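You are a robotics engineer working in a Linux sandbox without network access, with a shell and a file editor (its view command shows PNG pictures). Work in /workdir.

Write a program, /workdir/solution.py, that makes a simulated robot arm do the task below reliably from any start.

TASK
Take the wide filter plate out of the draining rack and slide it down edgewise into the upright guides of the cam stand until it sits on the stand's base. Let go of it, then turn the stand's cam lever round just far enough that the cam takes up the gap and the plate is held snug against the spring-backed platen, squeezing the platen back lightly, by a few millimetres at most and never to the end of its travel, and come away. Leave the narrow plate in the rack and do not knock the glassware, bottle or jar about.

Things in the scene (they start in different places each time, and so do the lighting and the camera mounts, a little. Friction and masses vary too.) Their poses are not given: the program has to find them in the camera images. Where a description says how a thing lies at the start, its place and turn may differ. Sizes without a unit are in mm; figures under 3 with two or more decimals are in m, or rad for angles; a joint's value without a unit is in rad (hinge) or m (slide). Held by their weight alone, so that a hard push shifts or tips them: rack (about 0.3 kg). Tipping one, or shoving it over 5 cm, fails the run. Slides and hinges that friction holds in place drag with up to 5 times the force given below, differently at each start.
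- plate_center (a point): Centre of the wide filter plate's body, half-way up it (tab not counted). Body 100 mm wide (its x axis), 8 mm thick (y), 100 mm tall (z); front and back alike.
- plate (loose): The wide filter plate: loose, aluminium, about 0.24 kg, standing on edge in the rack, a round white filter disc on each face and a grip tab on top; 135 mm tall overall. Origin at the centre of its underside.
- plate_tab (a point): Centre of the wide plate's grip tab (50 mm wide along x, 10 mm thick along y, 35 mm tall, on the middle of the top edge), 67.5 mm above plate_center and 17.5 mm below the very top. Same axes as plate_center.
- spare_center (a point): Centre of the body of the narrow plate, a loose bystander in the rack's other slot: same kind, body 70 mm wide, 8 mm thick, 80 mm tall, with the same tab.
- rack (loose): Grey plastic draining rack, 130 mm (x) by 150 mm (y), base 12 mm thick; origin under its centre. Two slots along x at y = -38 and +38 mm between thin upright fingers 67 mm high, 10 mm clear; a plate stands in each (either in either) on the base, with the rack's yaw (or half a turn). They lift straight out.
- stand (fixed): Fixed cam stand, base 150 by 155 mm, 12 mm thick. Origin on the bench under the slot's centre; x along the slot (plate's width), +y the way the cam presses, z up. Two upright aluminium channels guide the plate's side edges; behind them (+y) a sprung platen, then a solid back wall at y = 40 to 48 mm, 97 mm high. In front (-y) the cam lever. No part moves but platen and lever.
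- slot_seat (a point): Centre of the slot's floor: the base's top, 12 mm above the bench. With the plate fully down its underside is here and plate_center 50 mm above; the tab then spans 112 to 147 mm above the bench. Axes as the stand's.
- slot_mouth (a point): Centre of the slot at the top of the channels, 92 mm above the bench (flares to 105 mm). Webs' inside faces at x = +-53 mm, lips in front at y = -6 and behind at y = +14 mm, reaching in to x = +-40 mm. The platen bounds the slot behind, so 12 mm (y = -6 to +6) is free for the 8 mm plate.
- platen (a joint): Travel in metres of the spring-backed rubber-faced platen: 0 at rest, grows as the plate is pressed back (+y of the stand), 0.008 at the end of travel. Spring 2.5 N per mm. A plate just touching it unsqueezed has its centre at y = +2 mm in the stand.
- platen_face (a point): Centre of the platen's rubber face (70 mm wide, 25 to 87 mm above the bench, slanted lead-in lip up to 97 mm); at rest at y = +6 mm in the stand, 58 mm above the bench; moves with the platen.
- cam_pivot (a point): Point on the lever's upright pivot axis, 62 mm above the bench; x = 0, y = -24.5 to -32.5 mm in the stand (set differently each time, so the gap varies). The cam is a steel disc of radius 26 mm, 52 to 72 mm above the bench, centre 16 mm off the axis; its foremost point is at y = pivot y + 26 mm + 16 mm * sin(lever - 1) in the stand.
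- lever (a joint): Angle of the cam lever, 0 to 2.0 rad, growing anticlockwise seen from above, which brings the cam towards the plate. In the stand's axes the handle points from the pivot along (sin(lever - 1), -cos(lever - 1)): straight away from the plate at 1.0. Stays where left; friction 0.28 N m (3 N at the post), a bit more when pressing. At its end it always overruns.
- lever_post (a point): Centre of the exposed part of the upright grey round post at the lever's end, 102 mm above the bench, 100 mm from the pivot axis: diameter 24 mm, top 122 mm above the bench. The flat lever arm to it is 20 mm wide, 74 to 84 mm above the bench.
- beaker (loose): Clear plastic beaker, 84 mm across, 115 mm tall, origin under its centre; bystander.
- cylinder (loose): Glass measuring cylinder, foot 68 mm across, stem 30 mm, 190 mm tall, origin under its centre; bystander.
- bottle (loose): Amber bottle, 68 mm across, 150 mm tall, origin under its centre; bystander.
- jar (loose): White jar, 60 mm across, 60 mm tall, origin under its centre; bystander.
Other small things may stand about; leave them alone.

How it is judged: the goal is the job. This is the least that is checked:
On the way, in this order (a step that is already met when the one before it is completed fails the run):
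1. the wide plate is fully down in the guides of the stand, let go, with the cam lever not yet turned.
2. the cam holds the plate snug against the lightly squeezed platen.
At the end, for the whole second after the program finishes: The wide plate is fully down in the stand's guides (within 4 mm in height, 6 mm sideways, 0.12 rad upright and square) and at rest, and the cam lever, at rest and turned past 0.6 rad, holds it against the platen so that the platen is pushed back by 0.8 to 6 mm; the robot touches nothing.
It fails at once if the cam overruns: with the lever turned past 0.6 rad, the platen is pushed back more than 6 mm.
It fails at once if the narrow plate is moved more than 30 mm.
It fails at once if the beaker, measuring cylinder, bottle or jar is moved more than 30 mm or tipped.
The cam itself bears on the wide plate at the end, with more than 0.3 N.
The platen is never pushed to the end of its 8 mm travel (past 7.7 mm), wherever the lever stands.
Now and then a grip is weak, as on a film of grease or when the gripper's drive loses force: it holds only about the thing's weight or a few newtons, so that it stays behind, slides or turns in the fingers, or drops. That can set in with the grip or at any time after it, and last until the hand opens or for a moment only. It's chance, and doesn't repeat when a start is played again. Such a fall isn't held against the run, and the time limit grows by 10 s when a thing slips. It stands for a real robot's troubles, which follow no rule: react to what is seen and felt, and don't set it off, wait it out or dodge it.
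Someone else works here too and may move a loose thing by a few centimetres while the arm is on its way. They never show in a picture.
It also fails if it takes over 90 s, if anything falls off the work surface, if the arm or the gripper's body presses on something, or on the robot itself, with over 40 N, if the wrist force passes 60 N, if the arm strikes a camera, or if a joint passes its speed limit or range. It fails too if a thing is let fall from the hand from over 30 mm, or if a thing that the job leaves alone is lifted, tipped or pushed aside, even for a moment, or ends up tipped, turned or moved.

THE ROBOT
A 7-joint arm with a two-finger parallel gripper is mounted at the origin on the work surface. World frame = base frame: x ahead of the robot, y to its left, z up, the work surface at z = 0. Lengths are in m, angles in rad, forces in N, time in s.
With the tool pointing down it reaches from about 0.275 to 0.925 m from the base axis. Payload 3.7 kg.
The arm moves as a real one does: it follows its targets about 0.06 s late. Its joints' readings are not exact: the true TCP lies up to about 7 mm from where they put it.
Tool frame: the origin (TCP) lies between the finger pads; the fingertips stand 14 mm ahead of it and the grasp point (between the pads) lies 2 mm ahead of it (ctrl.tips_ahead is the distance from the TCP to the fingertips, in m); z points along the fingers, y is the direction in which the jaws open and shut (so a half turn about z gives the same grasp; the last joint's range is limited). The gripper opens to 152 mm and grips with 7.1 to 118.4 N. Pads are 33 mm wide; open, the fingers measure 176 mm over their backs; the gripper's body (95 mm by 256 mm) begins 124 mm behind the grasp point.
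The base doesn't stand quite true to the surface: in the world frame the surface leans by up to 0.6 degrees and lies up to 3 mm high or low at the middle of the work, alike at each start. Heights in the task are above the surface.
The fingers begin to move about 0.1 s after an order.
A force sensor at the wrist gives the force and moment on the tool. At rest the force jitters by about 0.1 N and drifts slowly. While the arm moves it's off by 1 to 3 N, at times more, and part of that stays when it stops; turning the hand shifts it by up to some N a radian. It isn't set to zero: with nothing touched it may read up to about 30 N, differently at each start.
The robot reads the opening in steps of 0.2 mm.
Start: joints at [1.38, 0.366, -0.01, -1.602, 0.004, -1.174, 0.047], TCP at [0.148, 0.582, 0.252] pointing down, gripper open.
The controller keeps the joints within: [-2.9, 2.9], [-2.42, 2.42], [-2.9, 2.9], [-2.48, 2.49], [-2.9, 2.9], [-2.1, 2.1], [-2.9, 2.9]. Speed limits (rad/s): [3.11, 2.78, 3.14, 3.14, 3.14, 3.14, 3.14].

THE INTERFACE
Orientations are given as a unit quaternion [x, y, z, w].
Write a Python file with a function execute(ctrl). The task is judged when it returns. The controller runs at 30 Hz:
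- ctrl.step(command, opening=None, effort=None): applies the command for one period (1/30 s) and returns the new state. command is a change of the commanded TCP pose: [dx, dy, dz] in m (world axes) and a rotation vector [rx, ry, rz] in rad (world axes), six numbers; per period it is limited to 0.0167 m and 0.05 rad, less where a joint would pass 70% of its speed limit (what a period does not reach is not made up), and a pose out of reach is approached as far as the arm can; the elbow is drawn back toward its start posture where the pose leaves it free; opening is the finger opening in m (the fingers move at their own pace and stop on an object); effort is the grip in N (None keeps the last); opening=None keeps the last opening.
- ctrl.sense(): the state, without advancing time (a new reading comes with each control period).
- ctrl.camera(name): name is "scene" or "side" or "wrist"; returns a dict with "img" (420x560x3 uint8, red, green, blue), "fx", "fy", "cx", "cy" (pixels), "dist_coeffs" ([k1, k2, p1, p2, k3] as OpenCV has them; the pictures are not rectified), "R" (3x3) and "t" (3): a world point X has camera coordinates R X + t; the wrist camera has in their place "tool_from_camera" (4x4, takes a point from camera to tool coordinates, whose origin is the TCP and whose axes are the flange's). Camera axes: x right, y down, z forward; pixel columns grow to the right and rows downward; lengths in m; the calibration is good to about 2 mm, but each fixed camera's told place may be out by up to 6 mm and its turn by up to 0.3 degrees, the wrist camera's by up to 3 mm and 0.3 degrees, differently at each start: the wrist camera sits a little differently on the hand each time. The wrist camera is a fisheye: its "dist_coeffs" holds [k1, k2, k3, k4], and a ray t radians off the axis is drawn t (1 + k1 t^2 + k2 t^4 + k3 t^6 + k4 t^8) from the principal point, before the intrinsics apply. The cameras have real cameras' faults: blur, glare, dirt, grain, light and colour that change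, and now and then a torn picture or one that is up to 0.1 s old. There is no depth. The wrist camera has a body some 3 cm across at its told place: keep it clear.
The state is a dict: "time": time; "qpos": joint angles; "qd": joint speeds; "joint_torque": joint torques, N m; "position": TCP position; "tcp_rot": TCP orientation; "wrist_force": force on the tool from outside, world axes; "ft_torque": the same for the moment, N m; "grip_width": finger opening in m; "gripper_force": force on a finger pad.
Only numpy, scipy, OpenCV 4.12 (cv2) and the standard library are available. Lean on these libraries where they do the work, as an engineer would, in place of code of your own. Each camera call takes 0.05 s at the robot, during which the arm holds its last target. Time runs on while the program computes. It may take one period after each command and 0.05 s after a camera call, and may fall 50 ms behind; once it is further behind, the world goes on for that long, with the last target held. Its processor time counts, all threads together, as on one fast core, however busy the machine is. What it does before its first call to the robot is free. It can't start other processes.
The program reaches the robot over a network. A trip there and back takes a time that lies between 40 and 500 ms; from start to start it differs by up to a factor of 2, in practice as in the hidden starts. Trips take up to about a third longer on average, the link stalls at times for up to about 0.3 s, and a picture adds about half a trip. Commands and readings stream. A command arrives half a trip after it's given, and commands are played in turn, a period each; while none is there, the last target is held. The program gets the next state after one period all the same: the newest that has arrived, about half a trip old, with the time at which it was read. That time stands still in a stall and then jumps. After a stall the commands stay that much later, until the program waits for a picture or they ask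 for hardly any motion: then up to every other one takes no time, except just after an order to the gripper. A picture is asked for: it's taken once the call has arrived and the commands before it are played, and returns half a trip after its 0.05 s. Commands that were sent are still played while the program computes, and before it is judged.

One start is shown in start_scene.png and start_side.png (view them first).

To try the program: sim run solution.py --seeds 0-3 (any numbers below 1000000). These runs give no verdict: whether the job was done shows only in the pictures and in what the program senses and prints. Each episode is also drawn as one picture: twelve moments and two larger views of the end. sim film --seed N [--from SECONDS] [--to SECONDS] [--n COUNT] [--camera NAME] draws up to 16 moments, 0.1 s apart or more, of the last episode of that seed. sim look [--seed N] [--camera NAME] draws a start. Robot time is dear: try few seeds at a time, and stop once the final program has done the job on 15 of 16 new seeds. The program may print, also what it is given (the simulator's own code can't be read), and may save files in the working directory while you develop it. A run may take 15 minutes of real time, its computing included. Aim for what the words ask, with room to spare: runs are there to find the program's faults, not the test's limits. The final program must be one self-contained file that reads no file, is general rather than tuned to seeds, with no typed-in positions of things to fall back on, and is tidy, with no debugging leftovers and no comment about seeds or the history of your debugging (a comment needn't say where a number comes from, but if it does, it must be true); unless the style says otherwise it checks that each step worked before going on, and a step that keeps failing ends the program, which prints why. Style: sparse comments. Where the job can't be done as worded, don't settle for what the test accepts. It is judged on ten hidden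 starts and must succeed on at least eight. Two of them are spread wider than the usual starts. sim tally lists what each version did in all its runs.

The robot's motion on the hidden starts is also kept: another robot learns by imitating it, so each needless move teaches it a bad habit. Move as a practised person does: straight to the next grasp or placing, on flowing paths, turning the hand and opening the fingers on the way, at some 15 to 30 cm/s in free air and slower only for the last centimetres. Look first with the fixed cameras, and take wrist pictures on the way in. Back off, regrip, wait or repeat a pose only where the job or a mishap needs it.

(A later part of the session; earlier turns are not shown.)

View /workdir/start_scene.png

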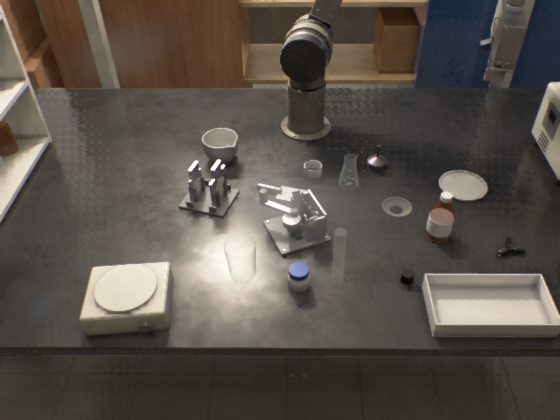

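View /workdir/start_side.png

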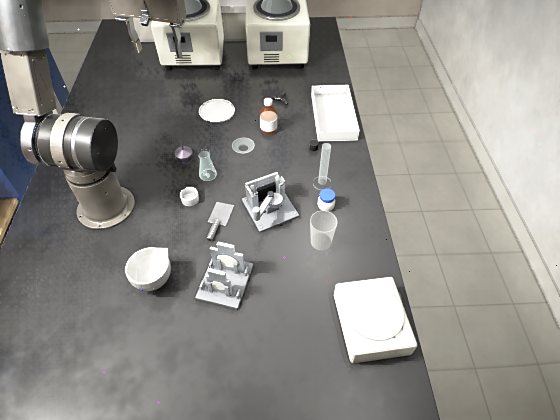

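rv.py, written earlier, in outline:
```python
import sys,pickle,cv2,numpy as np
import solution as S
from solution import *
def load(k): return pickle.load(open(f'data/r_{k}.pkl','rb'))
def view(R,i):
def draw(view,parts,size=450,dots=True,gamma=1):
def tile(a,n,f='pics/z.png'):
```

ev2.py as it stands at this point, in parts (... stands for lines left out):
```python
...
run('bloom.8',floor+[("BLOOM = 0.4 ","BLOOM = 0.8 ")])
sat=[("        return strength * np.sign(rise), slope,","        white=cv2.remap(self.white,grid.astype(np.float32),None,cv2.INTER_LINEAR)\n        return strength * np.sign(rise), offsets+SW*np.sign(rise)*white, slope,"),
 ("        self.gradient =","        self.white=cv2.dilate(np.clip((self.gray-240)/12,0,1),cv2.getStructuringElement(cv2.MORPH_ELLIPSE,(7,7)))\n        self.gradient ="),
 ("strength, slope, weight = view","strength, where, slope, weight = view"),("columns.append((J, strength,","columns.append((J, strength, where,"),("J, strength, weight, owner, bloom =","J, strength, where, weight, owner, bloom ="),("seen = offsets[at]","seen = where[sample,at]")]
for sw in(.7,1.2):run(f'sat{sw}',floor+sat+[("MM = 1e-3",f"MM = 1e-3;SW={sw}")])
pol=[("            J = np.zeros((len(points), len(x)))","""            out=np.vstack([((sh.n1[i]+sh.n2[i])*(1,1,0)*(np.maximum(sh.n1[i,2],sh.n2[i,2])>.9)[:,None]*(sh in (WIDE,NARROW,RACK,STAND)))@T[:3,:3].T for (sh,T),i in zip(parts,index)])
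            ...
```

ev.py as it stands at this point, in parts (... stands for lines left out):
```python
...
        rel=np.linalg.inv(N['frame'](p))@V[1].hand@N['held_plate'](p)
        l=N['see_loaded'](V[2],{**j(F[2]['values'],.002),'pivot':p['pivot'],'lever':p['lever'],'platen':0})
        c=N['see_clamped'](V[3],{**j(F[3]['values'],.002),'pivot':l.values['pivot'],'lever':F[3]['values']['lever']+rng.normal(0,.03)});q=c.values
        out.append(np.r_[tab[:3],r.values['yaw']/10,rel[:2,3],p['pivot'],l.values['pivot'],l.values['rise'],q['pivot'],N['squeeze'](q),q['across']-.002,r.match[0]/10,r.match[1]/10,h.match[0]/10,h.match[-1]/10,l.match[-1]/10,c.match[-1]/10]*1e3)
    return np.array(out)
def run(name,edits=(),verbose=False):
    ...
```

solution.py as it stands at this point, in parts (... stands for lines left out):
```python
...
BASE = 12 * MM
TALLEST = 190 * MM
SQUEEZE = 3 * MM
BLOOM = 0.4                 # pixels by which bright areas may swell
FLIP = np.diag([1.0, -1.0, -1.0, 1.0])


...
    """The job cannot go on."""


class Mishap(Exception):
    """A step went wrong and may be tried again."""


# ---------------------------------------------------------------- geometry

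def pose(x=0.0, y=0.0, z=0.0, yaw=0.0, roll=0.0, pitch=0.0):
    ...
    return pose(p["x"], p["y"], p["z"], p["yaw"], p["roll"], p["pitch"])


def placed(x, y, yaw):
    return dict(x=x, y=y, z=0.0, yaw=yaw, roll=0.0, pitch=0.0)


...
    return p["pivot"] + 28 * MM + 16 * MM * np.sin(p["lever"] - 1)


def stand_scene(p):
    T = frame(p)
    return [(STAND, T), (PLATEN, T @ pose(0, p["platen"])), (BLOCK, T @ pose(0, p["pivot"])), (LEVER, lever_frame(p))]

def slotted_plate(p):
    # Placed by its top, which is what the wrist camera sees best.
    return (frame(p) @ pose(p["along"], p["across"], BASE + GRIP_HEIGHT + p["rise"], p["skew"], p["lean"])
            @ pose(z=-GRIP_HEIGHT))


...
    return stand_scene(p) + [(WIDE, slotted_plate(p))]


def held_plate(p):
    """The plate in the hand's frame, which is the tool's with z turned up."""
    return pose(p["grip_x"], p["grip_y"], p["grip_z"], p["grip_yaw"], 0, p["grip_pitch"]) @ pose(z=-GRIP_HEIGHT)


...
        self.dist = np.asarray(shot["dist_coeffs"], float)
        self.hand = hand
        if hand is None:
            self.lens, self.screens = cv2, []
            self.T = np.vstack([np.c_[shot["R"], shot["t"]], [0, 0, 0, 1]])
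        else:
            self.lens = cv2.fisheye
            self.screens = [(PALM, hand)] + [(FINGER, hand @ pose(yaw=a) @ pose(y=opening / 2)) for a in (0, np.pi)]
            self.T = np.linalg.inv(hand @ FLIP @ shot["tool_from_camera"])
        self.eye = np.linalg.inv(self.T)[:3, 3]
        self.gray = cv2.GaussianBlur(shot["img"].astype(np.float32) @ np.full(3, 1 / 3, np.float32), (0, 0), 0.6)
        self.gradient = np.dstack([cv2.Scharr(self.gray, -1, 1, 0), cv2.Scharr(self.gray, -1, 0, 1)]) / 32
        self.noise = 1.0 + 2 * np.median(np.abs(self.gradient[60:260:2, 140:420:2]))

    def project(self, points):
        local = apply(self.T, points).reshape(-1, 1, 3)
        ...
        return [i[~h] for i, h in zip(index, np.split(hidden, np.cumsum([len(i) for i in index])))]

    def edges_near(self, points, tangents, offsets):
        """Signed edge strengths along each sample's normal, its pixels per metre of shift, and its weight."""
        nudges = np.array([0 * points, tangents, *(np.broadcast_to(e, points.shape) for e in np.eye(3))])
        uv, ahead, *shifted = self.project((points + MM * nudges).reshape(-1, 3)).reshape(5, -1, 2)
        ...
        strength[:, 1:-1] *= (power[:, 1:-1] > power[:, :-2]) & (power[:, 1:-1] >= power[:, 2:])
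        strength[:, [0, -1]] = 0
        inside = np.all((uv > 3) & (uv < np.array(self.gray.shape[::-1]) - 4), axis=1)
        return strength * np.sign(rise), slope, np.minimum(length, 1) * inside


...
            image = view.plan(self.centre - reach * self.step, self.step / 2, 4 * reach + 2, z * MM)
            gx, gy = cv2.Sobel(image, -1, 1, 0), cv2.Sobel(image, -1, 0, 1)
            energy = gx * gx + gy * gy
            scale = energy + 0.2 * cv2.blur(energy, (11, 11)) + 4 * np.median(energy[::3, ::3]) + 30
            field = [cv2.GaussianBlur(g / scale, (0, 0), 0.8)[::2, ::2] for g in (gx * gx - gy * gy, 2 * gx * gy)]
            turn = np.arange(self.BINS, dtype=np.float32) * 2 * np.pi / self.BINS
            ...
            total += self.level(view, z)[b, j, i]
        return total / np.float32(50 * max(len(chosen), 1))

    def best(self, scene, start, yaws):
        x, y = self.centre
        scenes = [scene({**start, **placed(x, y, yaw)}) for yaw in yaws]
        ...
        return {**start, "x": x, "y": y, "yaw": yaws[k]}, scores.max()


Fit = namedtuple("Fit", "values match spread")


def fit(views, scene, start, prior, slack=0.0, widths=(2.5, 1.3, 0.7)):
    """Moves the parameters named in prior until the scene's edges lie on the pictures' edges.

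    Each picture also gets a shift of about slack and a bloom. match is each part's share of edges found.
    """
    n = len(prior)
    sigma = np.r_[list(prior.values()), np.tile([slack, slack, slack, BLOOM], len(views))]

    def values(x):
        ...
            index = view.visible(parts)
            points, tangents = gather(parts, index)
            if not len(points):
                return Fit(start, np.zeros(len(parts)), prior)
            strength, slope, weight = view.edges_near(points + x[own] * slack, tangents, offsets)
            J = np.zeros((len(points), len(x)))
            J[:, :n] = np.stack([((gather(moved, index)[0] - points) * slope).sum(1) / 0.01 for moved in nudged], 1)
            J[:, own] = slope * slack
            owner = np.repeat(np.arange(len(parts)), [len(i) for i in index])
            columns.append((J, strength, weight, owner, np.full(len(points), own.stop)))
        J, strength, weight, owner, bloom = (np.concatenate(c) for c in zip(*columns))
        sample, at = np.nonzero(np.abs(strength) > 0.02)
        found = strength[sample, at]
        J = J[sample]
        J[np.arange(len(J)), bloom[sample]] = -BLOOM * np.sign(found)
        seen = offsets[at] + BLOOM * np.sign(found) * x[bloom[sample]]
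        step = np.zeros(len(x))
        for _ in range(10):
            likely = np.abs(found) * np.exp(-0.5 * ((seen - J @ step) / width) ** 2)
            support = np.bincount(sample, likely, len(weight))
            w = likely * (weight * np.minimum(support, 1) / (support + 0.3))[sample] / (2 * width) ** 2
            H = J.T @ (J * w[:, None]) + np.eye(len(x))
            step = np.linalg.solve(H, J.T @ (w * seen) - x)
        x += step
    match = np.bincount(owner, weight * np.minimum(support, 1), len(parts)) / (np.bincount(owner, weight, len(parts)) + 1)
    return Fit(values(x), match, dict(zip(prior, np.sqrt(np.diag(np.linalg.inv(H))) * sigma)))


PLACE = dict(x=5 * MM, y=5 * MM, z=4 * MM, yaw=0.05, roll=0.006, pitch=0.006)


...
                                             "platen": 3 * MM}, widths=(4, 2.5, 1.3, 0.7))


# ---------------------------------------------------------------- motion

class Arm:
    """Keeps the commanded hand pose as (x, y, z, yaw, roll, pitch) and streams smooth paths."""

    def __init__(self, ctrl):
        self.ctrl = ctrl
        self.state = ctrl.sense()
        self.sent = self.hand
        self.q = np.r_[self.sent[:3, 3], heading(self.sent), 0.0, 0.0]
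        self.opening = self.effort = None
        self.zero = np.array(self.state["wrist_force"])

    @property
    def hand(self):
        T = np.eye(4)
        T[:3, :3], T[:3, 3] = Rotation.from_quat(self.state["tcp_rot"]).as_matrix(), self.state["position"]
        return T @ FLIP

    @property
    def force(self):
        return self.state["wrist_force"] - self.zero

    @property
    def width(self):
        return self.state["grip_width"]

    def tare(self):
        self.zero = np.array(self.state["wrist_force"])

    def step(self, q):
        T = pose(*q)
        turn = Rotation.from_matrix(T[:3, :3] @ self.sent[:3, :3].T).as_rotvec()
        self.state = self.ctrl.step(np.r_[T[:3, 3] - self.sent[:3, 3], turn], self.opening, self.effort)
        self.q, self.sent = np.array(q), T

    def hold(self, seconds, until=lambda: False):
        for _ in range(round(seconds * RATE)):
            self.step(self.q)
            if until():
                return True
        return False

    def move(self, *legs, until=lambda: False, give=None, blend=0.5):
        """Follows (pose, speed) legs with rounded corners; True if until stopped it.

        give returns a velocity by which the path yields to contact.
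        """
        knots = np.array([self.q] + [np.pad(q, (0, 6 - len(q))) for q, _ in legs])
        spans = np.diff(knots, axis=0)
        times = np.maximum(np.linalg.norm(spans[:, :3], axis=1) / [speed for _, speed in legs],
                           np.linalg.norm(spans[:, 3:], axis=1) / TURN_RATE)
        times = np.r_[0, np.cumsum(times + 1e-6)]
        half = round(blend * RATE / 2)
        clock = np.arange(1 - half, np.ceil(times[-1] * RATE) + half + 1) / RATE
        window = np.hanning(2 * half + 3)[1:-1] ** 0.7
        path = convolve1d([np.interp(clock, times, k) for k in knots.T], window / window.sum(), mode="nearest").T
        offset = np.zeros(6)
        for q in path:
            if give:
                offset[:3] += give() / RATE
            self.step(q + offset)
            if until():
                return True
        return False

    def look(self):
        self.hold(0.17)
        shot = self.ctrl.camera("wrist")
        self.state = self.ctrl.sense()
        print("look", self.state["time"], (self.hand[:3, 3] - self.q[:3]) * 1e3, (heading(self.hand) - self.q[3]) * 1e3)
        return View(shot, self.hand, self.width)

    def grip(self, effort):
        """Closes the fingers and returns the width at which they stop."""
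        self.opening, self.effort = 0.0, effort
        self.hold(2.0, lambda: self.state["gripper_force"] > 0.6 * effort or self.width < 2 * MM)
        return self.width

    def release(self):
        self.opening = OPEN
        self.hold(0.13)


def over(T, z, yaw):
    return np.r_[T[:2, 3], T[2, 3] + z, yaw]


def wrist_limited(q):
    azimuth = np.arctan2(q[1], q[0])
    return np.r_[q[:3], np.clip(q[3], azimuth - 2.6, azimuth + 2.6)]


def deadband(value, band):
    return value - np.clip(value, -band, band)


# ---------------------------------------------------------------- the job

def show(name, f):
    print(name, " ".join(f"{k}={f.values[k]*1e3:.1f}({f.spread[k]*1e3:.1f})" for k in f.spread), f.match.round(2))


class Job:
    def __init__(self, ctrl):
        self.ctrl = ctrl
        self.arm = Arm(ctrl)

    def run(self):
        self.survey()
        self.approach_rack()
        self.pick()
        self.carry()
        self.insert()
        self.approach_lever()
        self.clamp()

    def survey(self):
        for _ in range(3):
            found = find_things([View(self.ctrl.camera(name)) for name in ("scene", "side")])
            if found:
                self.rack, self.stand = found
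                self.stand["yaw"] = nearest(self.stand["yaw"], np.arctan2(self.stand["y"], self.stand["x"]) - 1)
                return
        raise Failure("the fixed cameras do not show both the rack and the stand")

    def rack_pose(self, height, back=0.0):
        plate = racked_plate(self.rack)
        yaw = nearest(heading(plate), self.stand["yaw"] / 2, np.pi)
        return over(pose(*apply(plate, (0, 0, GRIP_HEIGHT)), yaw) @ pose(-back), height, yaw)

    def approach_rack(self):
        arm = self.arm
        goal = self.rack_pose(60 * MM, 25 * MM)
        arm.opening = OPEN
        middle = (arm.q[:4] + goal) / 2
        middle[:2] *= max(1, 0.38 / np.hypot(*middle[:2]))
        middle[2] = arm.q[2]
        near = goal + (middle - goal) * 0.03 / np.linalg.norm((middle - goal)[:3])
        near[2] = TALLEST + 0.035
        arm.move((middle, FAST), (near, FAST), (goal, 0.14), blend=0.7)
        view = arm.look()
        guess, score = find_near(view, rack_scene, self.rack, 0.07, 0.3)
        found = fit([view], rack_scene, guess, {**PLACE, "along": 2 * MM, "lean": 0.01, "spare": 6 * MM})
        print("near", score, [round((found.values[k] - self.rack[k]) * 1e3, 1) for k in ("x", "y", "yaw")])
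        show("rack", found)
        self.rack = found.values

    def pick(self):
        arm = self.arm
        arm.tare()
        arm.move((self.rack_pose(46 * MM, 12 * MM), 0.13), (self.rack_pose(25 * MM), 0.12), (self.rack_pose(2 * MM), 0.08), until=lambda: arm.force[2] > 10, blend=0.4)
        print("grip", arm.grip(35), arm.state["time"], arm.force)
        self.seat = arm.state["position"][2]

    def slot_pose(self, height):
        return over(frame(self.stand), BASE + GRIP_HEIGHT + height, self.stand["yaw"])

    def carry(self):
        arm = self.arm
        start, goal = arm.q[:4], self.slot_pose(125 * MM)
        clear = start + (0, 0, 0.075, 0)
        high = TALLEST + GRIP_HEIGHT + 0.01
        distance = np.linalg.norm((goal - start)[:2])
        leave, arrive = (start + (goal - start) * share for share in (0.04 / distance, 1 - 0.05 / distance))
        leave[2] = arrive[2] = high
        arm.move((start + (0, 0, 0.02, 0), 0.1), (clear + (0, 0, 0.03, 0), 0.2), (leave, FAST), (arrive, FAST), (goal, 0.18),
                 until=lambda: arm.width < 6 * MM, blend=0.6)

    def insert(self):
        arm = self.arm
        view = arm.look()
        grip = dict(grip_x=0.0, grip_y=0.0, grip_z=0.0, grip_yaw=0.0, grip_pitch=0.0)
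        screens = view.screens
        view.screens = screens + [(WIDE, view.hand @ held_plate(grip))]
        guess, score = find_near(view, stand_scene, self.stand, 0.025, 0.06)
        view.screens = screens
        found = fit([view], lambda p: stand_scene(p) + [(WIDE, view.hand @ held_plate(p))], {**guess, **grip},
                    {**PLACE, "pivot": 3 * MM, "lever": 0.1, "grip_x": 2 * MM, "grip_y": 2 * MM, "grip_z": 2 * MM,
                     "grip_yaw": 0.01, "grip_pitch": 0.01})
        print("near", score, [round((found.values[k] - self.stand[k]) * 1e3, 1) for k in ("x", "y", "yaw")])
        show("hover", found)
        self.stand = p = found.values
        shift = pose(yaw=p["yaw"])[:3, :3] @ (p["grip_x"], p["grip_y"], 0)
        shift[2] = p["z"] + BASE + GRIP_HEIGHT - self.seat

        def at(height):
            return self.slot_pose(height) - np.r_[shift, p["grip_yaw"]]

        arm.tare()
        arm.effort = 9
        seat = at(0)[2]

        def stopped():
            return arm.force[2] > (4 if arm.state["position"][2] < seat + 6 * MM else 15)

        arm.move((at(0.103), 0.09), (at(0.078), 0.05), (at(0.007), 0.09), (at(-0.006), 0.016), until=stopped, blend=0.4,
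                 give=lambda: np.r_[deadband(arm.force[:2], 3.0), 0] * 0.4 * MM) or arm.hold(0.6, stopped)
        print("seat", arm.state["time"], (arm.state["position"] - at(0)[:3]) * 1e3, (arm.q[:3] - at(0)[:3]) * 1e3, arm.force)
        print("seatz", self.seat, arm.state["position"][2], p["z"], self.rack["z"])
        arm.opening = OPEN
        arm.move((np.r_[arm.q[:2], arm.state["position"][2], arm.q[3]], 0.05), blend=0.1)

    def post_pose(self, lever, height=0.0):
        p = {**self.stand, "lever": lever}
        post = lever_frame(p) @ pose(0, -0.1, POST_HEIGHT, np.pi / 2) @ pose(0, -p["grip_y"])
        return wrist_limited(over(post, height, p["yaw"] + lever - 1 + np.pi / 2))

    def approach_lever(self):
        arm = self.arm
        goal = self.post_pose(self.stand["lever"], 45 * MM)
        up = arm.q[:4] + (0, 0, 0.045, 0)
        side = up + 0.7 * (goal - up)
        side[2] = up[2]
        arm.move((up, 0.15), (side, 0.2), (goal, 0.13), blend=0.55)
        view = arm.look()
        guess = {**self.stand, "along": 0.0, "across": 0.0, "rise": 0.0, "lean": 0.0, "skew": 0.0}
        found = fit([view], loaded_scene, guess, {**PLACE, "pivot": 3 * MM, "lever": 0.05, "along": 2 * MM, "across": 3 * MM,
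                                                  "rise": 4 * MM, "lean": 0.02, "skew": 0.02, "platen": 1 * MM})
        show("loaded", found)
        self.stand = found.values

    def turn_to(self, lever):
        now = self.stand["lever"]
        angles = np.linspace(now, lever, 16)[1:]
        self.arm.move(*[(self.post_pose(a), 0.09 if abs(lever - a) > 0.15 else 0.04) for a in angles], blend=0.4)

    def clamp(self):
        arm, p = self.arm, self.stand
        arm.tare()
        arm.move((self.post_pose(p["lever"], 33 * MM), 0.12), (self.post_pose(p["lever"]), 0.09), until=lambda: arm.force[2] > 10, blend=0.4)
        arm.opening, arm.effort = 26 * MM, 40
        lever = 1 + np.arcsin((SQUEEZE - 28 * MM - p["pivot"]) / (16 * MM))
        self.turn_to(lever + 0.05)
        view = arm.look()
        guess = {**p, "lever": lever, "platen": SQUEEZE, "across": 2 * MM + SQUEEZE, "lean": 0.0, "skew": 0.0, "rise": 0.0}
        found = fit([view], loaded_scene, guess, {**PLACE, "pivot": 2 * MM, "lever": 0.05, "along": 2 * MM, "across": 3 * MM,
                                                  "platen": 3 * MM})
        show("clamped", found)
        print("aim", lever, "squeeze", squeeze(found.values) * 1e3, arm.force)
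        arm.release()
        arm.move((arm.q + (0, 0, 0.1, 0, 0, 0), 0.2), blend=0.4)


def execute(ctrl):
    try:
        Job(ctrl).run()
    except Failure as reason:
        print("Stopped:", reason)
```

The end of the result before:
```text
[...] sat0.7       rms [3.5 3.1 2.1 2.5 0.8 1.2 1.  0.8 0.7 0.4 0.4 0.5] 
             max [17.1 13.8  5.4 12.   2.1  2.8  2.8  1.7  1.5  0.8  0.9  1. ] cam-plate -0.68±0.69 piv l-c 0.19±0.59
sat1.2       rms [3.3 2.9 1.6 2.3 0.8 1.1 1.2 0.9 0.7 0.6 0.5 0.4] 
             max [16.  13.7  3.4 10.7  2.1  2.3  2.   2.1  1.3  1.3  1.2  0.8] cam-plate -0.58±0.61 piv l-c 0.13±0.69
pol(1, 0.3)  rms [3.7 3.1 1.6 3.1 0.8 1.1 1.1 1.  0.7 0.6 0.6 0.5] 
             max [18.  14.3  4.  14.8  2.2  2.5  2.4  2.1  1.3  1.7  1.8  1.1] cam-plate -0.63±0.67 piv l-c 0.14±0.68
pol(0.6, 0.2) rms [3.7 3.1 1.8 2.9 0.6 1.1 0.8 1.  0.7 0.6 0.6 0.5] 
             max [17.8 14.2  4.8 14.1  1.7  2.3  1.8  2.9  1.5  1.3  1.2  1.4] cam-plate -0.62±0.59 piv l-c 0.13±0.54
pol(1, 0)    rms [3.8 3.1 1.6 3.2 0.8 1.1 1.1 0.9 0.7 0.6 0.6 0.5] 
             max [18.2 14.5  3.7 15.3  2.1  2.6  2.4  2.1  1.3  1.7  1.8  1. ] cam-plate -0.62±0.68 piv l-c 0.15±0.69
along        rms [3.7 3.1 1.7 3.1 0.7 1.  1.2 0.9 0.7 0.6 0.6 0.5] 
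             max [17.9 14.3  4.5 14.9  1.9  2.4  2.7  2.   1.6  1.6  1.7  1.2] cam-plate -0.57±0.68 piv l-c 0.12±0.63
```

```bash
cd /workdir; python3 - <<'E'
s=open('solution.py').read()
def rep(a,b):
    global s
    assert a in s,a
    s=s.replace(a,b)
rep('''BLOOM = 0.4                 # pixels by which bright areas may swell
''','''LEVER_LAG = 0.085           # the arm gives under the lever's drag
BLOOM = 0.4                 # pixels by which bright areas may swell
WHITE_BLOOM = 0.9           # pixels by which clipped areas swell besides
''')
rep('''class Mishap(Exception):
    """A step went wrong and may be tried again."""


''','')
rep('''            self.lens, self.screens = cv2, []
''','''            self.lens, self.slack, self.screens = cv2, 5 * MM, []
''')
rep("            self.lens = cv2.fisheye\n","            self.lens, self.slack = cv2.fisheye, 0.0\n")
rep('''        self.noise = 1.0 + 2 * np.median(np.abs(self.gradient[60:260:2, 140:420:2]))
''','''        self.white = cv2.dilate(np.clip((self.gray - 240) / 12, 0, 1), cv2.getStructuringElement(cv2.MORPH_ELLIPSE, (7, 7)))
        middle = np.s_[60:260:2, 140:420:2]
        unclipped = self.gray[middle] <= max(240, np.percentile(self.gray[middle], 10))
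        self.noise = 0.4 + 2 * float(np.median(np.abs(self.gradient[middle][unclipped])))
''')
rep("[::3, ::3]) + 30","[::3, ::3]) + 15 * view.noise ** 2")
rep('''"""Signed edge strengths along each sample's normal, its pixels per metre of shift, and its weight."""''','''"""Signed strengths and offsets of edges along each sample's normal, pixels per metre, and weights."""''')
rep('''        return strength * np.sign(rise), slope, np''','''        white = cv2.remap(self.white, grid.astype(np.float32), None, cv2.INTER_LINEAR)
        return strength * np.sign(rise), offsets + WHITE_BLOOM * np.sign(rise) * white, slope, np''')
rep("strength, slope, weight = view.edges_near(points + x[own] * slack,","strength, where, slope, weight = view.edges_near(points + x[own] * view.slack,")
rep("slope * slack","slope * view.slack")
rep("columns.append((J, strength,","columns.append((J, strength, where,")
rep("J, strength, weight, owner, bloom =","J, strength, where, weight, owner, bloom =")
rep("seen = offsets[at]","seen = where[sample, at]")
rep("prior, slack=0.0, widths=(2.5, 1.3, 0.7))","prior, widths=(2.5, 1.3, 0.7))")
rep("a shift of about slack and a bloom. match is each part's share of edges found.","a shift and a bloom of its own. match is each part's share of edges found.")
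rep("np.tile([slack, slack, slack, BLOOM], len(views))]","np.ravel([(view.slack,) * 3 + (BLOOM,) for view in views])]")
a=s.index("    def best(self");b=s.index("Fit = namedtuple")
s=s[:a]+'''    def best(self, scene, guess, yaws, doubt=0.0):
        """The best-scoring values; doubt marks down everything that lies far from the guess."""
        scenes = [scene({**guess, "x": self.centre[0], "y": self.centre[1], "yaw": yaw}) for yaw in yaws]
        scores = np.array([[self.score(view, parts) for parts in scenes] for view in self.views])
        if len(self.views) > 1:
            scores = maximum_filter(scores, (1, 1, 2, 2))
        scores = scores.mean(0)
        xs, ys = (c + np.arange(-h, h + 1) * self.step for c, h in zip(self.centre, self.half))
        if doubt:
            turn, y, x = np.ix_((yaws - guess["yaw"]) / 0.1, (ys - guess["y"]) / 0.018, (xs - guess["x"]) / 0.018)
            scores *= 1 - doubt * (1 - np.exp(-(turn ** 2 + y ** 2 + x ** 2) / 2))
        k, j, i = np.unravel_index(scores.argmax(), scores.shape)
        return {**guess, "x": xs[i], "y": ys[j], "yaw": yaws[k]}


'''+s[b:]
a=s.index("PLACE = dict(");b=s.index("# ---------------------------------------------------------------- motion")
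s=s[:a]+'''PLACE = dict(x=6 * MM, y=6 * MM, z=3 * MM, yaw=0.05, roll=0.006, pitch=0.006)
ROUGH_PLACE = dict(x=8 * MM, y=8 * MM, yaw=0.08)
WIDE_STEPS = (4, 2.5, 1.3, 0.7)
ALL_YAWS = np.linspace(-np.pi, np.pi, 48, endpoint=False)


def bench_search(views):
    return Search(views, (0.55, 0.0), (0.33, 0.57), 6 * MM)


def find_rack(search):
    rack = search.best(rack_scene, dict(placed(), along=0.0, lean=0.0, spare=0.0), ALL_YAWS)
    fits = [fit(search.views, rack_scene, {**rack, "yaw": rack["yaw"] + turn}, {**ROUGH_PLACE, "spare": 5 * MM}, (1.5, 0.7))
            for turn in (0, np.pi)]
    return max(fits, key=lambda f: f.match[1:].sum())


def find_stand(search):
    stand = search.best(stand_scene, dict(placed(), pivot=-28.5 * MM, lever=0.15, platen=0.0), ALL_YAWS)
    return fit(search.views, stand_scene, stand, {**ROUGH_PLACE, "lever": 0.2})


def find_near(views, scene, guess, reach, turn):
    search = Search(views, (guess["x"], guess["y"]), (reach, reach), 3 * MM if len(views) == 1 else 5 * MM)
    return search.best(scene, guess, guess["yaw"] + np.arange(-turn, turn + 0.01, 0.06), doubt=0.3)


def best_of(views, scene, guess, prior, part, name, starts):
    """The fit that matches one part best, out of several starts for one parameter."""
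    return max((fit(views, scene, {**guess, name: start}, prior) for start in starts), key=lambda f: f.match[part])


def see_rack(views, rack):
    guess = find_near(views, rack_scene, rack, 0.075, 0.36)
    return fit(views, rack_scene, guess, {**PLACE, "along": 2 * MM, "lean": 0.01, "spare": 6 * MM})


def see_hover(views, stand):
    """The stand and the held plate; with the fixed cameras too, also how the plate has slipped."""
    def scene(p):
        return stand_scene(p) + [(WIDE, views[0].hand @ held_plate(p))]

    guess = dict(find_near(views, stand_scene, stand, 0.025, 0.06), grip_x=0.0, grip_y=0.0, grip_z=0.0, grip_pitch=0.0)
    prior = dict(PLACE, pivot=3 * MM, lever=0.1, grip_x=3 * MM, grip_y=2 * MM, grip_z=2 * MM, grip_pitch=0.01)
    found = fit(views, scene, guess, prior)
    if len(views) == 1:
        return found
    prior.update(grip_x=8 * MM, grip_z=8 * MM, grip_pitch=0.1)
    found = best_of(views, scene, found.values, prior, -1, "grip_z", np.arange(-27, 28, 9) * MM)
    return best_of(views, scene, found.values, prior, -1, "grip_pitch", found.values["grip_pitch"] + np.arange(-2, 3) * 0.15)


def see_loaded(views, stand):
    guess = dict(stand, along=0.0, across=0.0, rise=0.0, lean=0.0, platen=0.0)
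    prior = dict(PLACE, pivot=3 * MM, lever=0.05, along=2 * MM, across=3 * MM, rise=4 * MM, lean=0.02)
    found = fit(views, loaded_scene, guess, prior, WIDE_STEPS)
    if len(views) == 1:
        return found
    return best_of(views, loaded_scene, found.values, prior, 3, "lever", np.arange(0, 1.7, 0.2))


def see_clamped(views, stand):
    prior = dict(PLACE, pivot=2 * MM, lever=0.05, along=2 * MM, misfit=1.5 * MM)
    return fit(views, clamped_scene, dict(stand, misfit=0.0, rise=0.0, lean=0.0), prior, WIDE_STEPS)


'''+s[b:]
rep('''def placed(x, y, yaw):
    return dict(x=x, y=y, z=0.0, yaw=yaw, roll=0.0, pitch=0.0)''','''def placed():
    return dict.fromkeys(("x", "y", "z", "yaw", "roll", "pitch"), 0.0)''')
rep('''p["skew"], p["lean"])
            @ pose(z=-GRIP_HEIGHT))''','''0, p["lean"]) @ pose(z=-GRIP_HEIGHT)''')
rep('return (frame(p) @ pose(p["along"], p["across"]','return frame(p) @ pose(p["along"], p["across"]')
rep('p["grip_yaw"], 0, p["grip_pitch"])','0, 0, p["grip_pitch"])')
rep('''def held_plate(p):''','''def clamped_scene(p):
    travel = squeeze(p) + p["misfit"]
    return loaded_scene({**p, "platen": max(travel, 0), "across": 2 * MM + travel})


def held_plate(p):''')
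rep('''def stand_scene(p):''','''def lever_for(p, wanted):
    return 1 + np.arcsin(np.clip((wanted - 28 * MM - p["pivot"]) / (16 * MM), -0.35, 0.7))


def stand_scene(p):''')
rep('''Fit = namedtuple("Fit", "values match spread")''','''Fit = namedtuple("Fit", "values match")''')
rep("np.zeros(len(parts)), prior)","np.zeros(len(parts)))")
rep(", match, dict(zip(prior, np.sqrt(np.diag(np.linalg.inv(H))) * sigma)))",", match)")
rep('''            H = J.T @ (J * w[:, None]) + np.eye(len(x))
            step = np.linalg.solve(H, J.T''','''            step = np.linalg.solve(J.T @ (J * w[:, None]) + np.eye(len(x)), J.T''')
a=s.index("class Arm:")
s=s[:a]+'''class Arm:
    """Keeps the commanded hand pose as (x, y, z, yaw, roll, pitch) and streams smooth paths."""

    def __init__(self, ctrl):
        self.ctrl = ctrl
        self.state = ctrl.sense()
        self.sent = self.hand
        self.q = np.r_[self.sent[:3, 3], heading(self.sent), 0.0, 0.0]
        self.stride = np.zeros(6)
        self.opening = self.effort = None
        self.tare()

    @property
    def hand(self):
        T = np.eye(4)
        T[:3, :3], T[:3, 3] = Rotation.from_quat(self.state["tcp_rot"]).as_matrix(), self.state["position"]
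        return T @ FLIP

    @property
    def force(self):
        return self.state["wrist_force"] - self.zero

    @property
    def width(self):
        return self.state["grip_width"]

    @property
    def height(self):
        return self.state["position"][2]

    def tare(self):
        self.zero = np.array(self.state["wrist_force"])

    def step(self, q):
        T = pose(*q)
        turn = Rotation.from_matrix(T[:3, :3] @ self.sent[:3, :3].T).as_rotvec()
        self.state = self.ctrl.step(np.r_[T[:3, 3] - self.sent[:3, 3], turn], self.opening, self.effort)
        self.q, self.stride, self.sent = q, q - self.q, T

    def hold(self, seconds, until=lambda: False):
        for _ in range(round(seconds * RATE)):
            self.step(self.q)
            if until():
                return True
        return False

    def move(self, *legs, until=lambda: False, give=None, blend=0.5):
        """Follows (pose, speed) legs with rounded corners; True if until stopped it.

        give returns a velocity by which the path yields to contact.
        """
        knots = np.array([self.q] + [np.pad(q, (0, 6 - len(q))) for q, _ in legs])
        spans = np.diff(knots, axis=0)
        times = np.maximum(np.linalg.norm(spans[:, :3], axis=1) / [speed for _, speed in legs],
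                           np.linalg.norm(spans[:, 3:], axis=1) / TURN_RATE)
        times = np.r_[0, np.cumsum(times + 1e-6)]
        half = round(blend * RATE / 2)
        clock = np.arange(1 - half, np.ceil(times[-1] * RATE) + half + 1) / RATE
        window = np.hanning(2 * half + 3)[1:-1] ** 0.7
        path = convolve1d([np.interp(clock, times, k) for k in knots.T], window / window.sum(), mode="nearest").T
        offset = np.zeros(6)
        for q in path:
            if give:
                offset[:3] += give() / RATE
            self.step(q + offset)
            if until():
                return True
        return False

    def brake(self):
        stride = self.stride
        for share in np.linspace(1, 0, 7)[1:]:
            self.step(self.q + share * stride)

    def rise_to(self, z, speed=0.15, blend=0.4):
        self.move((np.r_[self.q[:2], z, self.q[3:]], speed), blend=blend)

    def look(self):
        self.hold(0.17)
        shot = self.ctrl.camera("wrist")
        self.state = self.ctrl.sense()
        return View(shot, self.hand, self.width)

    def grip(self, effort):
        self.opening, self.effort = 0.0, effort
        self.hold(1.5, lambda: self.state["gripper_force"] > 0.6 * effort or self.width < 2 * MM)

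    def empty(self):
        return self.width < 6 * MM


def over(T, height, yaw):
    return np.r_[T[:2, 3], T[2, 3] + height, yaw]


def wrist_limited(q):
    azimuth = np.arctan2(q[1], q[0])
    return np.r_[q[:3], np.clip(q[3], azimuth - 2.6, azimuth + 2.6)]


def deadband(value, band):
    return value - np.clip(value, -band, band)


def arch(start, goal, height, leave, arrive):
    """Legs that cross from start to goal at a safe height, keeping off the robot's base."""
    distance = np.linalg.norm((goal - start)[:2])
    legs = []
    if distance > leave + arrive:
        first, last = leave / distance, 1 - arrive / distance
        for share in (first, (first + last) / 2, last):
            q = start + share * (goal - start)
            q[2] = height
            legs.append((q, FAST))
        middle = legs[1][0]
        middle[:2] *= max(1, 0.36 / np.hypot(*middle[:2]))
    return legs


# ---------------------------------------------------------------- the job

class Job:
    """Each step returns the step that comes next, or None when the job is done."""

    def __init__(self, ctrl):
        self.ctrl = ctrl
        self.arm = Arm(ctrl)
        self.mishaps = []
        self.rack = self.stand = self.seat = None
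        self.unsure = False

    def run(self):
        step = self.survey
        while step:
            step = step()

    def mishap(self, reason, then):
        print(f"{self.arm.state['time']:.1f} s: {reason}")
        self.mishaps.append(reason)
        if self.mishaps.count(reason) > 3 or self.arm.state["time"] > 80:
            raise Failure(reason)
        return then

    def fixed_views(self):
        return [View(self.ctrl.camera(name)) for name in ("scene", "side")]

    def observe(self, see, guess, needs):
        """Fits a wrist picture, calling in the fixed cameras if a part in needs matches too poorly."""
        views = [self.arm.look()]
        found = see(views, guess)
        if self.unsure or any(found.match[part] < least for part, least in needs.items()):
            found = see(views + self.fixed_views(), guess)
        self.unsure = False
        return found

    def survey(self):
        search = bench_search(self.fixed_views())
        rack, stand = find_rack(search), find_stand(search)
        if min(rack.match.mean(), stand.match[0]) < 0.22:
            return self.mishap("the fixed cameras do not show both the rack and the stand", self.survey)
        self.rack, self.stand = rack.values, stand.values
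        self.stand["yaw"] = nearest(self.stand["yaw"], np.arctan2(self.stand["y"], self.stand["x"]) - 1)
        return self.pick

    def rack_pose(self, height, back=0.0):
        plate = racked_plate(self.rack)
        yaw = nearest(heading(plate), self.stand["yaw"] / 2, np.pi)
        return over(pose(*apply(plate, (0, 0, GRIP_HEIGHT)), yaw) @ pose(-back), height, yaw)

    def pick(self):
        arm = self.arm
        arm.opening = OPEN
        lookout = self.rack_pose(60 * MM, 25 * MM)
        arm.move(*arch(arm.q[:4], lookout, TALLEST + 0.045, 0.06, 0.035), (lookout, 0.14), blend=0.7)
        found = self.observe(see_rack, self.rack, {0: 0.3, 1: 0.22})
        if found.match[1] < 0.13:
            return self.mishap("the wide plate is not to be seen in the rack", self.relocate)
        self.rack = found.values
        if np.linalg.norm((self.rack_pose(60 * MM, 25 * MM) - lookout)[:2]) > 28 * MM:
            return self.mishap("the rack has been moved", self.pick)

        arm.tare()
        if arm.move((self.rack_pose(46 * MM, 12 * MM), 0.13), (self.rack_pose(25 * MM), 0.12), (self.rack_pose(2 * MM), 0.08),
                    until=lambda: arm.force[2] > 8, blend=0.4):
            arm.rise_to(lookout[2], blend=0.1)
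            return self.mishap("the fingers met something on the way to the tab", self.pick)
        arm.grip(35)
        if abs(arm.width - 10 * MM) > 3 * MM:
            arm.opening = OPEN
            arm.hold(0.3)
            arm.rise_to(lookout[2])
            return self.mishap("the fingers did not close on the tab", self.pick)
        # The rack's floor and the slot's floor are equally high.
        self.seat = arm.height + (self.stand["z"] - self.rack["z"]) / 2 + 2 * MM
        return self.carry

    def hover_pose(self):
        return over(frame(self.stand), BASE + GRIP_HEIGHT + 125 * MM, self.stand["yaw"])

    def carry(self):
        arm = self.arm
        start, goal = arm.q[:4], self.hover_pose()
        if arm.move((start + (0, 0, 0.02, 0), 0.1), (start + (0, 0, 0.115, 0), 0.2),
                    *arch(start, goal, TALLEST + GRIP_HEIGHT + 0.01, 0.04, 0.05), (goal, 0.18), until=arm.empty, blend=0.6):
            arm.brake()
            return self.mishap("the plate slipped out of the fingers", self.relocate)
        return self.insert

    def insert(self):
        arm = self.arm
        found = self.observe(see_hover, self.stand, {0: 0.3, -1: 0.17})
        if arm.empty():
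            return self.mishap("the plate slipped out of the fingers", self.relocate)
        if found.match[0] < 0.2:
            return self.mishap("the stand is not to be seen under the plate", self.insert)
        self.stand = p = found.values
        hand = frame(p)[:2, 3] + 0, None
        hand = pose(p["x"], p["y"], self.seat - GRIP_HEIGHT, p["yaw"]) @ np.linalg.inv(held_plate(p))
        seated = np.r_[hand[:3, 3], p["yaw"], 0, -p["grip_pitch"]]
        # The fingertips must stay above the platen even if the plate has been pushed up between them.
        seated[2] = max(seated[2], self.seat - 6 * MM)

        def above(height):
            return seated + (0, 0, height, 0, 0, 0)

        def stopped():
            return arm.empty() or arm.force[2] > (4 if arm.height < seated[2] + 5 * MM else 10)

        # A light grip lets the plate follow the guides and slide in the fingers before the stiff arm can press hard.
        arm.effort = 9
        arm.tare()
        if not arm.move((above(0.103), 0.09), (above(0.078), 0.05), (above(0.005), 0.09), (above(-0.006), 0.016), until=stopped,
                        give=lambda: np.r_[deadband(arm.force[:2], 3.0), 0] * 0.4 * MM, blend=0.4):
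            arm.hold(0.5, stopped)
        if not arm.empty() and arm.height > seated[2] + 22 * MM:
            arm.rise_to(arm.height, blend=0.1)
            arm.effort, self.unsure = 35, True
            arm.rise_to(self.hover_pose()[2])
            return self.mishap("the plate caught on the guides", self.insert)
        arm.opening = OPEN
        arm.rise_to(max(arm.q[2], arm.height), 0.1, blend=0.13)
        return self.inspect

    def post_pose(self, lever, height=0.0):
        # The gripped plate was centred between the fingers, so grip_y is the wrist camera's sideways error.
        post = lever_frame({**self.stand, "lever": lever}) @ pose(0, -0.1, POST_HEIGHT, np.pi / 2) @ pose(0, -self.stand.get("grip_y", 0))
        return wrist_limited(over(post, height, self.stand["yaw"] + lever - 1 + np.pi / 2))

    def inspect(self):
        arm = self.arm
        lookout = self.post_pose(self.stand["lever"], 45 * MM)
        up = np.r_[arm.q[:2], max(arm.q[2], lookout[2] + 22 * MM), arm.q[3]]
        across = up + 0.7 * (lookout - up)
        across[2] = up[2]
        arm.move((up, 0.15), (across, 0.2), (lookout, 0.13), blend=0.55)
        found = self.observe(see_loaded, self.stand, {0: 0.25, 3: 0.25, -1: 0.19})
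        if found.match[-1] < 0.16 or found.values["rise"] > 6 * MM:
            return self.mishap("the plate is not down in the guides", self.relocate)
        self.stand = found.values
        if np.linalg.norm((self.post_pose(self.stand["lever"], 45 * MM) - lookout)[:2]) > 15 * MM:
            return self.mishap("the lever is not where it was expected", self.inspect)
        return self.clamp

    def turn(self, start, end):
        angles = np.linspace(start, end, 16)[1:]
        return self.arm.move(*[(self.post_pose(a), 0.11 if abs(end - a) > 0.15 else 0.045) for a in angles],
                             until=lambda: np.linalg.norm(self.arm.force) > 35, blend=0.4)

    def leave_lever(self, height):
        arm, lever = self.arm, self.stand["lever"]
        arm.opening = OPEN
        arm.hold(0.1)
        arm.move((self.post_pose(lever, 5 * MM), 0.08), (self.post_pose(lever, height), 0.2), blend=0.4)

    def clamp(self):
        arm = self.arm
        hand_at = self.stand["lever"]
        arm.tare()
        if arm.move((self.post_pose(hand_at, 33 * MM), 0.12), (self.post_pose(hand_at), 0.1), until=lambda: arm.force[2] > 8, blend=0.4):
            self.unsure = True
            return self.mishap("the fingers met something on the way to the post", self.inspect)
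        # The fingers only enclose the post, so that it can slide along the pads.
        arm.opening, arm.effort = 26 * MM, 40
        wanted, lag = lever_for(self.stand, SQUEEZE), LEVER_LAG
        for _ in range(4):
            sense = np.sign(wanted - self.stand["lever"])
            blocked = self.turn(hand_at, wanted + sense * lag)
            hand_at = wanted + sense * lag
            found = self.observe(see_clamped, {**self.stand, "lever": wanted}, {0: 0.22, 3: 0.25})
            if blocked or arm.width > 32 * MM or found.match[3] < 0.2:
                break
            self.stand = p = found.values
            travel = squeeze(p) + p["misfit"] / 2
            if abs(travel - SQUEEZE) < 1.1 * MM:
                self.leave_lever(0.1)
                print(f"The plate is clamped; the platen is pushed back about {travel / MM:.1f} mm.")
                return None
            wanted, lag = lever_for(p, SQUEEZE - p["misfit"] / 2), np.clip(sense * (hand_at - p["lever"]), 0.03, 0.16)
        arm.opening, self.unsure = OPEN, True
        arm.hold(0.3)
        self.stand["lever"] = arm.q[3] - self.stand["yaw"] + 1 - np.pi / 2
        return self.mishap("the lever did not follow the hand", self.inspect)

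    def relocate(self):
        """Finds a plate that is not where it should be."""
        arm = self.arm
        arm.opening = OPEN
        arm.rise_to(max(arm.q[2], TALLEST + 0.045))
        views = self.fixed_views()
        racked = fit(views, rack_scene, find_near(views, rack_scene, self.rack, 0.075, 0.36), ROUGH_PLACE)
        slotted = fit(views, loaded_scene, dict(self.stand, along=0.0, across=0.0, rise=0.0, lean=0.0), ROUGH_PLACE)
        if max(racked.match[1], slotted.match[-1]) < 0.24:
            return self.mishap("the plate is in neither the rack nor the stand", self.relocate)
        if racked.match[1] > slotted.match[-1]:
            self.rack = racked.values
            return self.pick
        return self.inspect


def execute(ctrl):
    try:
        Job(ctrl).run()
    except Failure as reason:
        print("Stopped:", reason)
'''
s=s.replace('        hand = frame(p)[:2, 3] + 0, None\n','')
s=s.replace('''        # The rack's floor and the slot's floor are equally high.
        self.seat = arm.height + (self.stand["z"] - self.rack["z"]) / 2 + 2 * MM''','''        # The rack's floor and the slot's floor are equally high; the plate settles a little in the fingers.
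        self.seat = arm.height + 2 * MM''')
open('solution.py','w').write(s)
t=open('tail.py').read()
t=t.replace("    return f\n","""    if len(views)!=2 or len(prior)<6: print(len(views),' '.join(f"{k}={f.values[k]*1e3:.1f}" for k in prior if k not in('roll','pitch')), f.match)
    return f
""")
open('tail.py','w').write(t)
e=open('ev.py').read()
for i in range(4): e=e.replace(f"(V[{i}],{{",f"([V[{i}]],{{")
e=e.replace("q['across']-.002","N['squeeze'](q)+q['misfit']")
open('ev.py','w').write(e)
E
export OMP_NUM_THREADS=1; python3 ev.py v
cat > t5.py <<'E'
from rv import *
import glob,time
np.set_printoptions(precision=2)
for f in sorted(glob.glob('data/r_*')):
    R=pickle.load(open(f,'rb'))
    if 'end' not in R: continue
    V=[View(R['shots'][i][0]) for i in(0,1)];E=[View(s) for s in R['end']]
    t=time.process_time();s=bench_search(V);r=find_rack(s);st=find_stand(s);t=time.process_time()-t
    L=dict(st.values,along=0.0, across=0.0, rise=0.0, lean=0.0)
    sc=lambda p:[rack_scene(p)[i] for i in(0,2)]
    a=fit(V,sc,r.values,{**ROUGH_PLACE,'spare':.005});b=fit(E,sc,r.values,{**ROUGH_PLACE,'spare':.005})
    print(f,round(t,2),'rack',r.match[1].round(2),'absent',fit(E,rack_scene,r.values,ROUGH_PLACE).match[1].round(2),'stand absent',fit(V,loaded_scene,L,ROUGH_PLACE).match[-1].round(2),'present',fit(E,loaded_scene,{**L,'lever':1.2,'across':.004},ROUGH_PLACE).match[-1].round(2),'moved',np.array([b.values[k]-a.values[k] for k in('x','y','yaw','spare')])*1e3)
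E
python3 t5.py
```

```text
tabx taby tabz yaw*.1 relx rely pivH pivL rise pivC sqCam sqPlate
data/r_06462.pkl
[[ 30.8  -1.4 -57.5 269.2  -8.4  -4.2 -30.1 -29.8   1.8 -30.7   1.9   2.8  48.7  40.7  50.9  27.3  42.5  43.6]
 [ 31.2  -3.6 -56.4 268.8  -8.1  -3.8 -29.9 -31.2   1.7 -30.4   2.3   3.3  20.6  32.4  28.3  22.7  17.9  15.3]
 [ 31.6  -2.4 -58.7 269.1  -8.3  -3.6 -30.2 -30.5   1.7 -29.6   2.8   4.1  47.4  39.   34.5  20.5  27.6  23.4]
 [ 31.1  -1.  -57.1 269.2  -8.8  -4.2 -30.  -29.9   2.  -30.9   1.8   2.5  41.1  34.4  47.8  26.5  41.9  40.6]]
data/r_07390.pkl
[[  21.7  -10.   -56.2 -295.2   -0.2    3.7  -27.4  -27.3    0.9  -28.5    2.2    2.6   50.2   38.    56.4   28.5   35.6   38.1]
 [  22.2  -12.7  -57.8 -296.7    1.6    3.2  -28.9  -30.5    0.6  -28.8    1.9    3.1   22.3    0.7   36.9   15.9   14.7   16.7]
 [  21.8  -10.4  -56.6 -294.9    1.5    3.4  -27.5  -27.4    1.   -27.9    2.7    3.    43.2   23.1   47.9   25.7   27.    27.2]
 [  21.9  -10.   -55.8 -295.1   -0.7    3.4  -28.5  -28.2    0.2  -28.7    2.1    2.9   33.8   20.1   45.8   30.    25.2   26.7]]
data/r_33405.pkl
[[ 30.5   0.1 -60.  -43.1  -9.3  -0.1 -29.  -29.8   1.3 -30.    2.    2.1  48.7  44.2  52.2  24.7  37.4  44.2]
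 [ 31.2   1.1 -57.1 -43.4  -9.6  -0.8 -26.6 -29.6   0.8 -29.9   2.1   2.8  37.2   8.2  30.5   9.1  15.   21.8]
 [ 31.1   0.8 -58.3 -43.3  -9.7  -0.4 -30.5 -29.8   1.  -30.3   1.8   2.2  42.4  13.6  41.1  25.7  27.8  31.8]
 [ 31.5  -0.3 -58.5 -42.2 -10.1  -0.2 -29.6 -30.   -0.  -30.    1.9   2.3  38.5  30.5  45.   30.3  21.6  27.4]]
data/r_36740.pkl
[[  9.2  -2.5 -62.  266.3  -8.2   0.7 -26.5 -26.5   0.1 -26.4   2.    2.9  52.5  46.1  45.5  28.3  19.9  28.1]
 [  8.6  -3.5 -59.6 265.4  -7.3   0.8 -28.2 -27.    0.4 -26.4   2.2   2.8  27.1  28.3  29.   20.8  13.8  11.2]
 [  8.7  -2.6 -62.6 266.1  -8.2   0.7 -27.4 -27.1  -1.  -26.8   1.8   2.8  44.7  42.8  40.3  24.7  10.7  18.6]
 [  9.4  -3.  -62.4 265.4  -7.9   0.7 -26.8 -26.9   0.7 -26.6   2.    3.   31.4  30.   34.1  25.9  18.   17.5]]
data/r_58790.pkl
[[ 31.5  -5.1 -56.9 -27.5  -5.7   5.6 -26.  -25.6   0.7 -25.6   2.4   1.9  53.4  67.3  55.   25.2  35.9  39.8]
 [ 32.   -6.2 -57.9 -27.7  -6.7   4.4 -26.9 -26.5  -0.5 -26.5   1.5   1.6  43.5  46.6  36.8  21.3  21.9  24.9]
 [ 31.8  -6.  -57.9 -27.7  -6.5   4.6 -26.9 -26.9  -0.5 -26.1   1.9   1.6  43.2  51.5  42.   23.5  28.3  31.6]
 [ 31.4  -5.3 -56.8 -27.5  -6.2   4.8 -26.  -26.2   0.3 -25.9   2.2   2.   40.6  66.   49.9  26.9  30.   31.1]]
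data/r_93866.pkl
[[ 20.8 -11.9 -56.7 284.1   1.5   8.7 -27.1 -27.2   0.3 -27.6   1.5   1.9  58.5  49.   58.   30.4  42.7  45.9]
 [ 21.2 -13.  -55.8 284.1   1.    6.4 -28.6 -28.8  -0.  -27.9   1.2   2.2  35.4  16.3  42.   21.1  23.2   9. ]
 [ 21.2 -12.7 -57.9 284.3   0.2   7.5 -28.2 -28.    1.4 -27.2   2.    2.6  46.7  26.5  45.6  29.1  26.8  21.9]
 [ 20.7 -12.1 -56.6 284.3   1.6   7.1 -27.9 -27.7   0.4 -27.7   1.6   1.8  41.8  40.9  46.9  30.8  36.3  29.9]]
data/r_94717.pkl
[[ -0.7  -2.6 -61.1  33.   -1.6  -3.  -29.1 -29.6   1.  -29.5   2.3   2.3  56.   56.1  57.9  32.9  37.6  44.2]
 [  0.8  -3.9 -61.2  33.3  -3.4  -5.1 -29.6 -30.6   0.2 -29.9   1.9   2.7  43.3  45.4  42.4  20.   18.7  22.2]
 [  0.4  -3.4 -61.5  33.   -3.   -4.1 -29.6 -30.3   0.5 -30.    1.7   2.4  51.2  50.3  46.9  26.9  26.2  31.6]
 [ -0.7  -2.4 -61.   33.   -1.7  -3.5 -29.3 -29.7   0.8 -29.2   2.7   2.3  49.7  48.4  53.1  29.9  30.5  36.4]]
data/r_99337.pkl
[[ 21.4  -1.7 -55.5   4.8  -1.3  -3.9 -29.4 -29.4   1.4 -29.8   1.8   2.   54.5  44.9  58.7  23.9  45.8  44.4]
 [ 21.8  -3.7 -57.4   4.9  -1.3  -3.4 -29.3 -30.    0.6 -29.7   1.9   2.5  39.2  40.   39.4  22.1  24.6  14.4]
 [ 20.7  -1.9 -56.8   4.3  -1.4  -2.8 -29.9 -29.6   0.4 -29.7   1.8   2.8  36.4  51.2  46.6  28.4  28.2  22.6]
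 [ 21.2  -1.7 -55.9   4.7  -1.4  -1.6 -29.3 -29.5   1.7 -30.2   1.3   2.   43.4  42.7  52.7  22.6  42.1  38.6]]
base         rms [0.6 1.  1.2 0.5 0.9 1.  1.  1.  0.7 0.4 0.4 0.5] 
             max [1.5 2.7 2.9 1.6 1.8 2.4 2.3 3.2 1.3 1.1 0.9 1.3] cam-plate -0.51±0.45 piv l-c -0.10±0.63
data/r_06462.pkl 1.78 rack 0.36 absent 0.1 stand absent 0.13 present 0.31 moved [-0.64 -1.36 11.4   0.44]
data/r_07390.pkl 1.91 rack 0.31 absent 0.12 stand absent 0.18 present 0.33 moved [ 0.5  -1.12  7.82  0.84]
data/r_33405.pkl 1.94 rack 0.39 absent 0.09 stand absent 0.24 present 0.39 moved [-0.17  0.3  -5.4  -0.26]
data/r_58790.pkl 1.77 rack 0.43 absent 0.11 stand absent 0.2 present 0.33 moved [-0.37  0.35 -5.42  0.12]
data/r_93866.pkl 1.71 rack 0.43 absent 0.09 stand absent 0.29 present 0.28 moved [-0.31  0.01  2.11  0.19]
data/r_99337.pkl 1.68 rack 0.39 absent 0.14 stand absent 0.22 present 0.29 moved [-0.25  1.75  0.83 -0.34]
```

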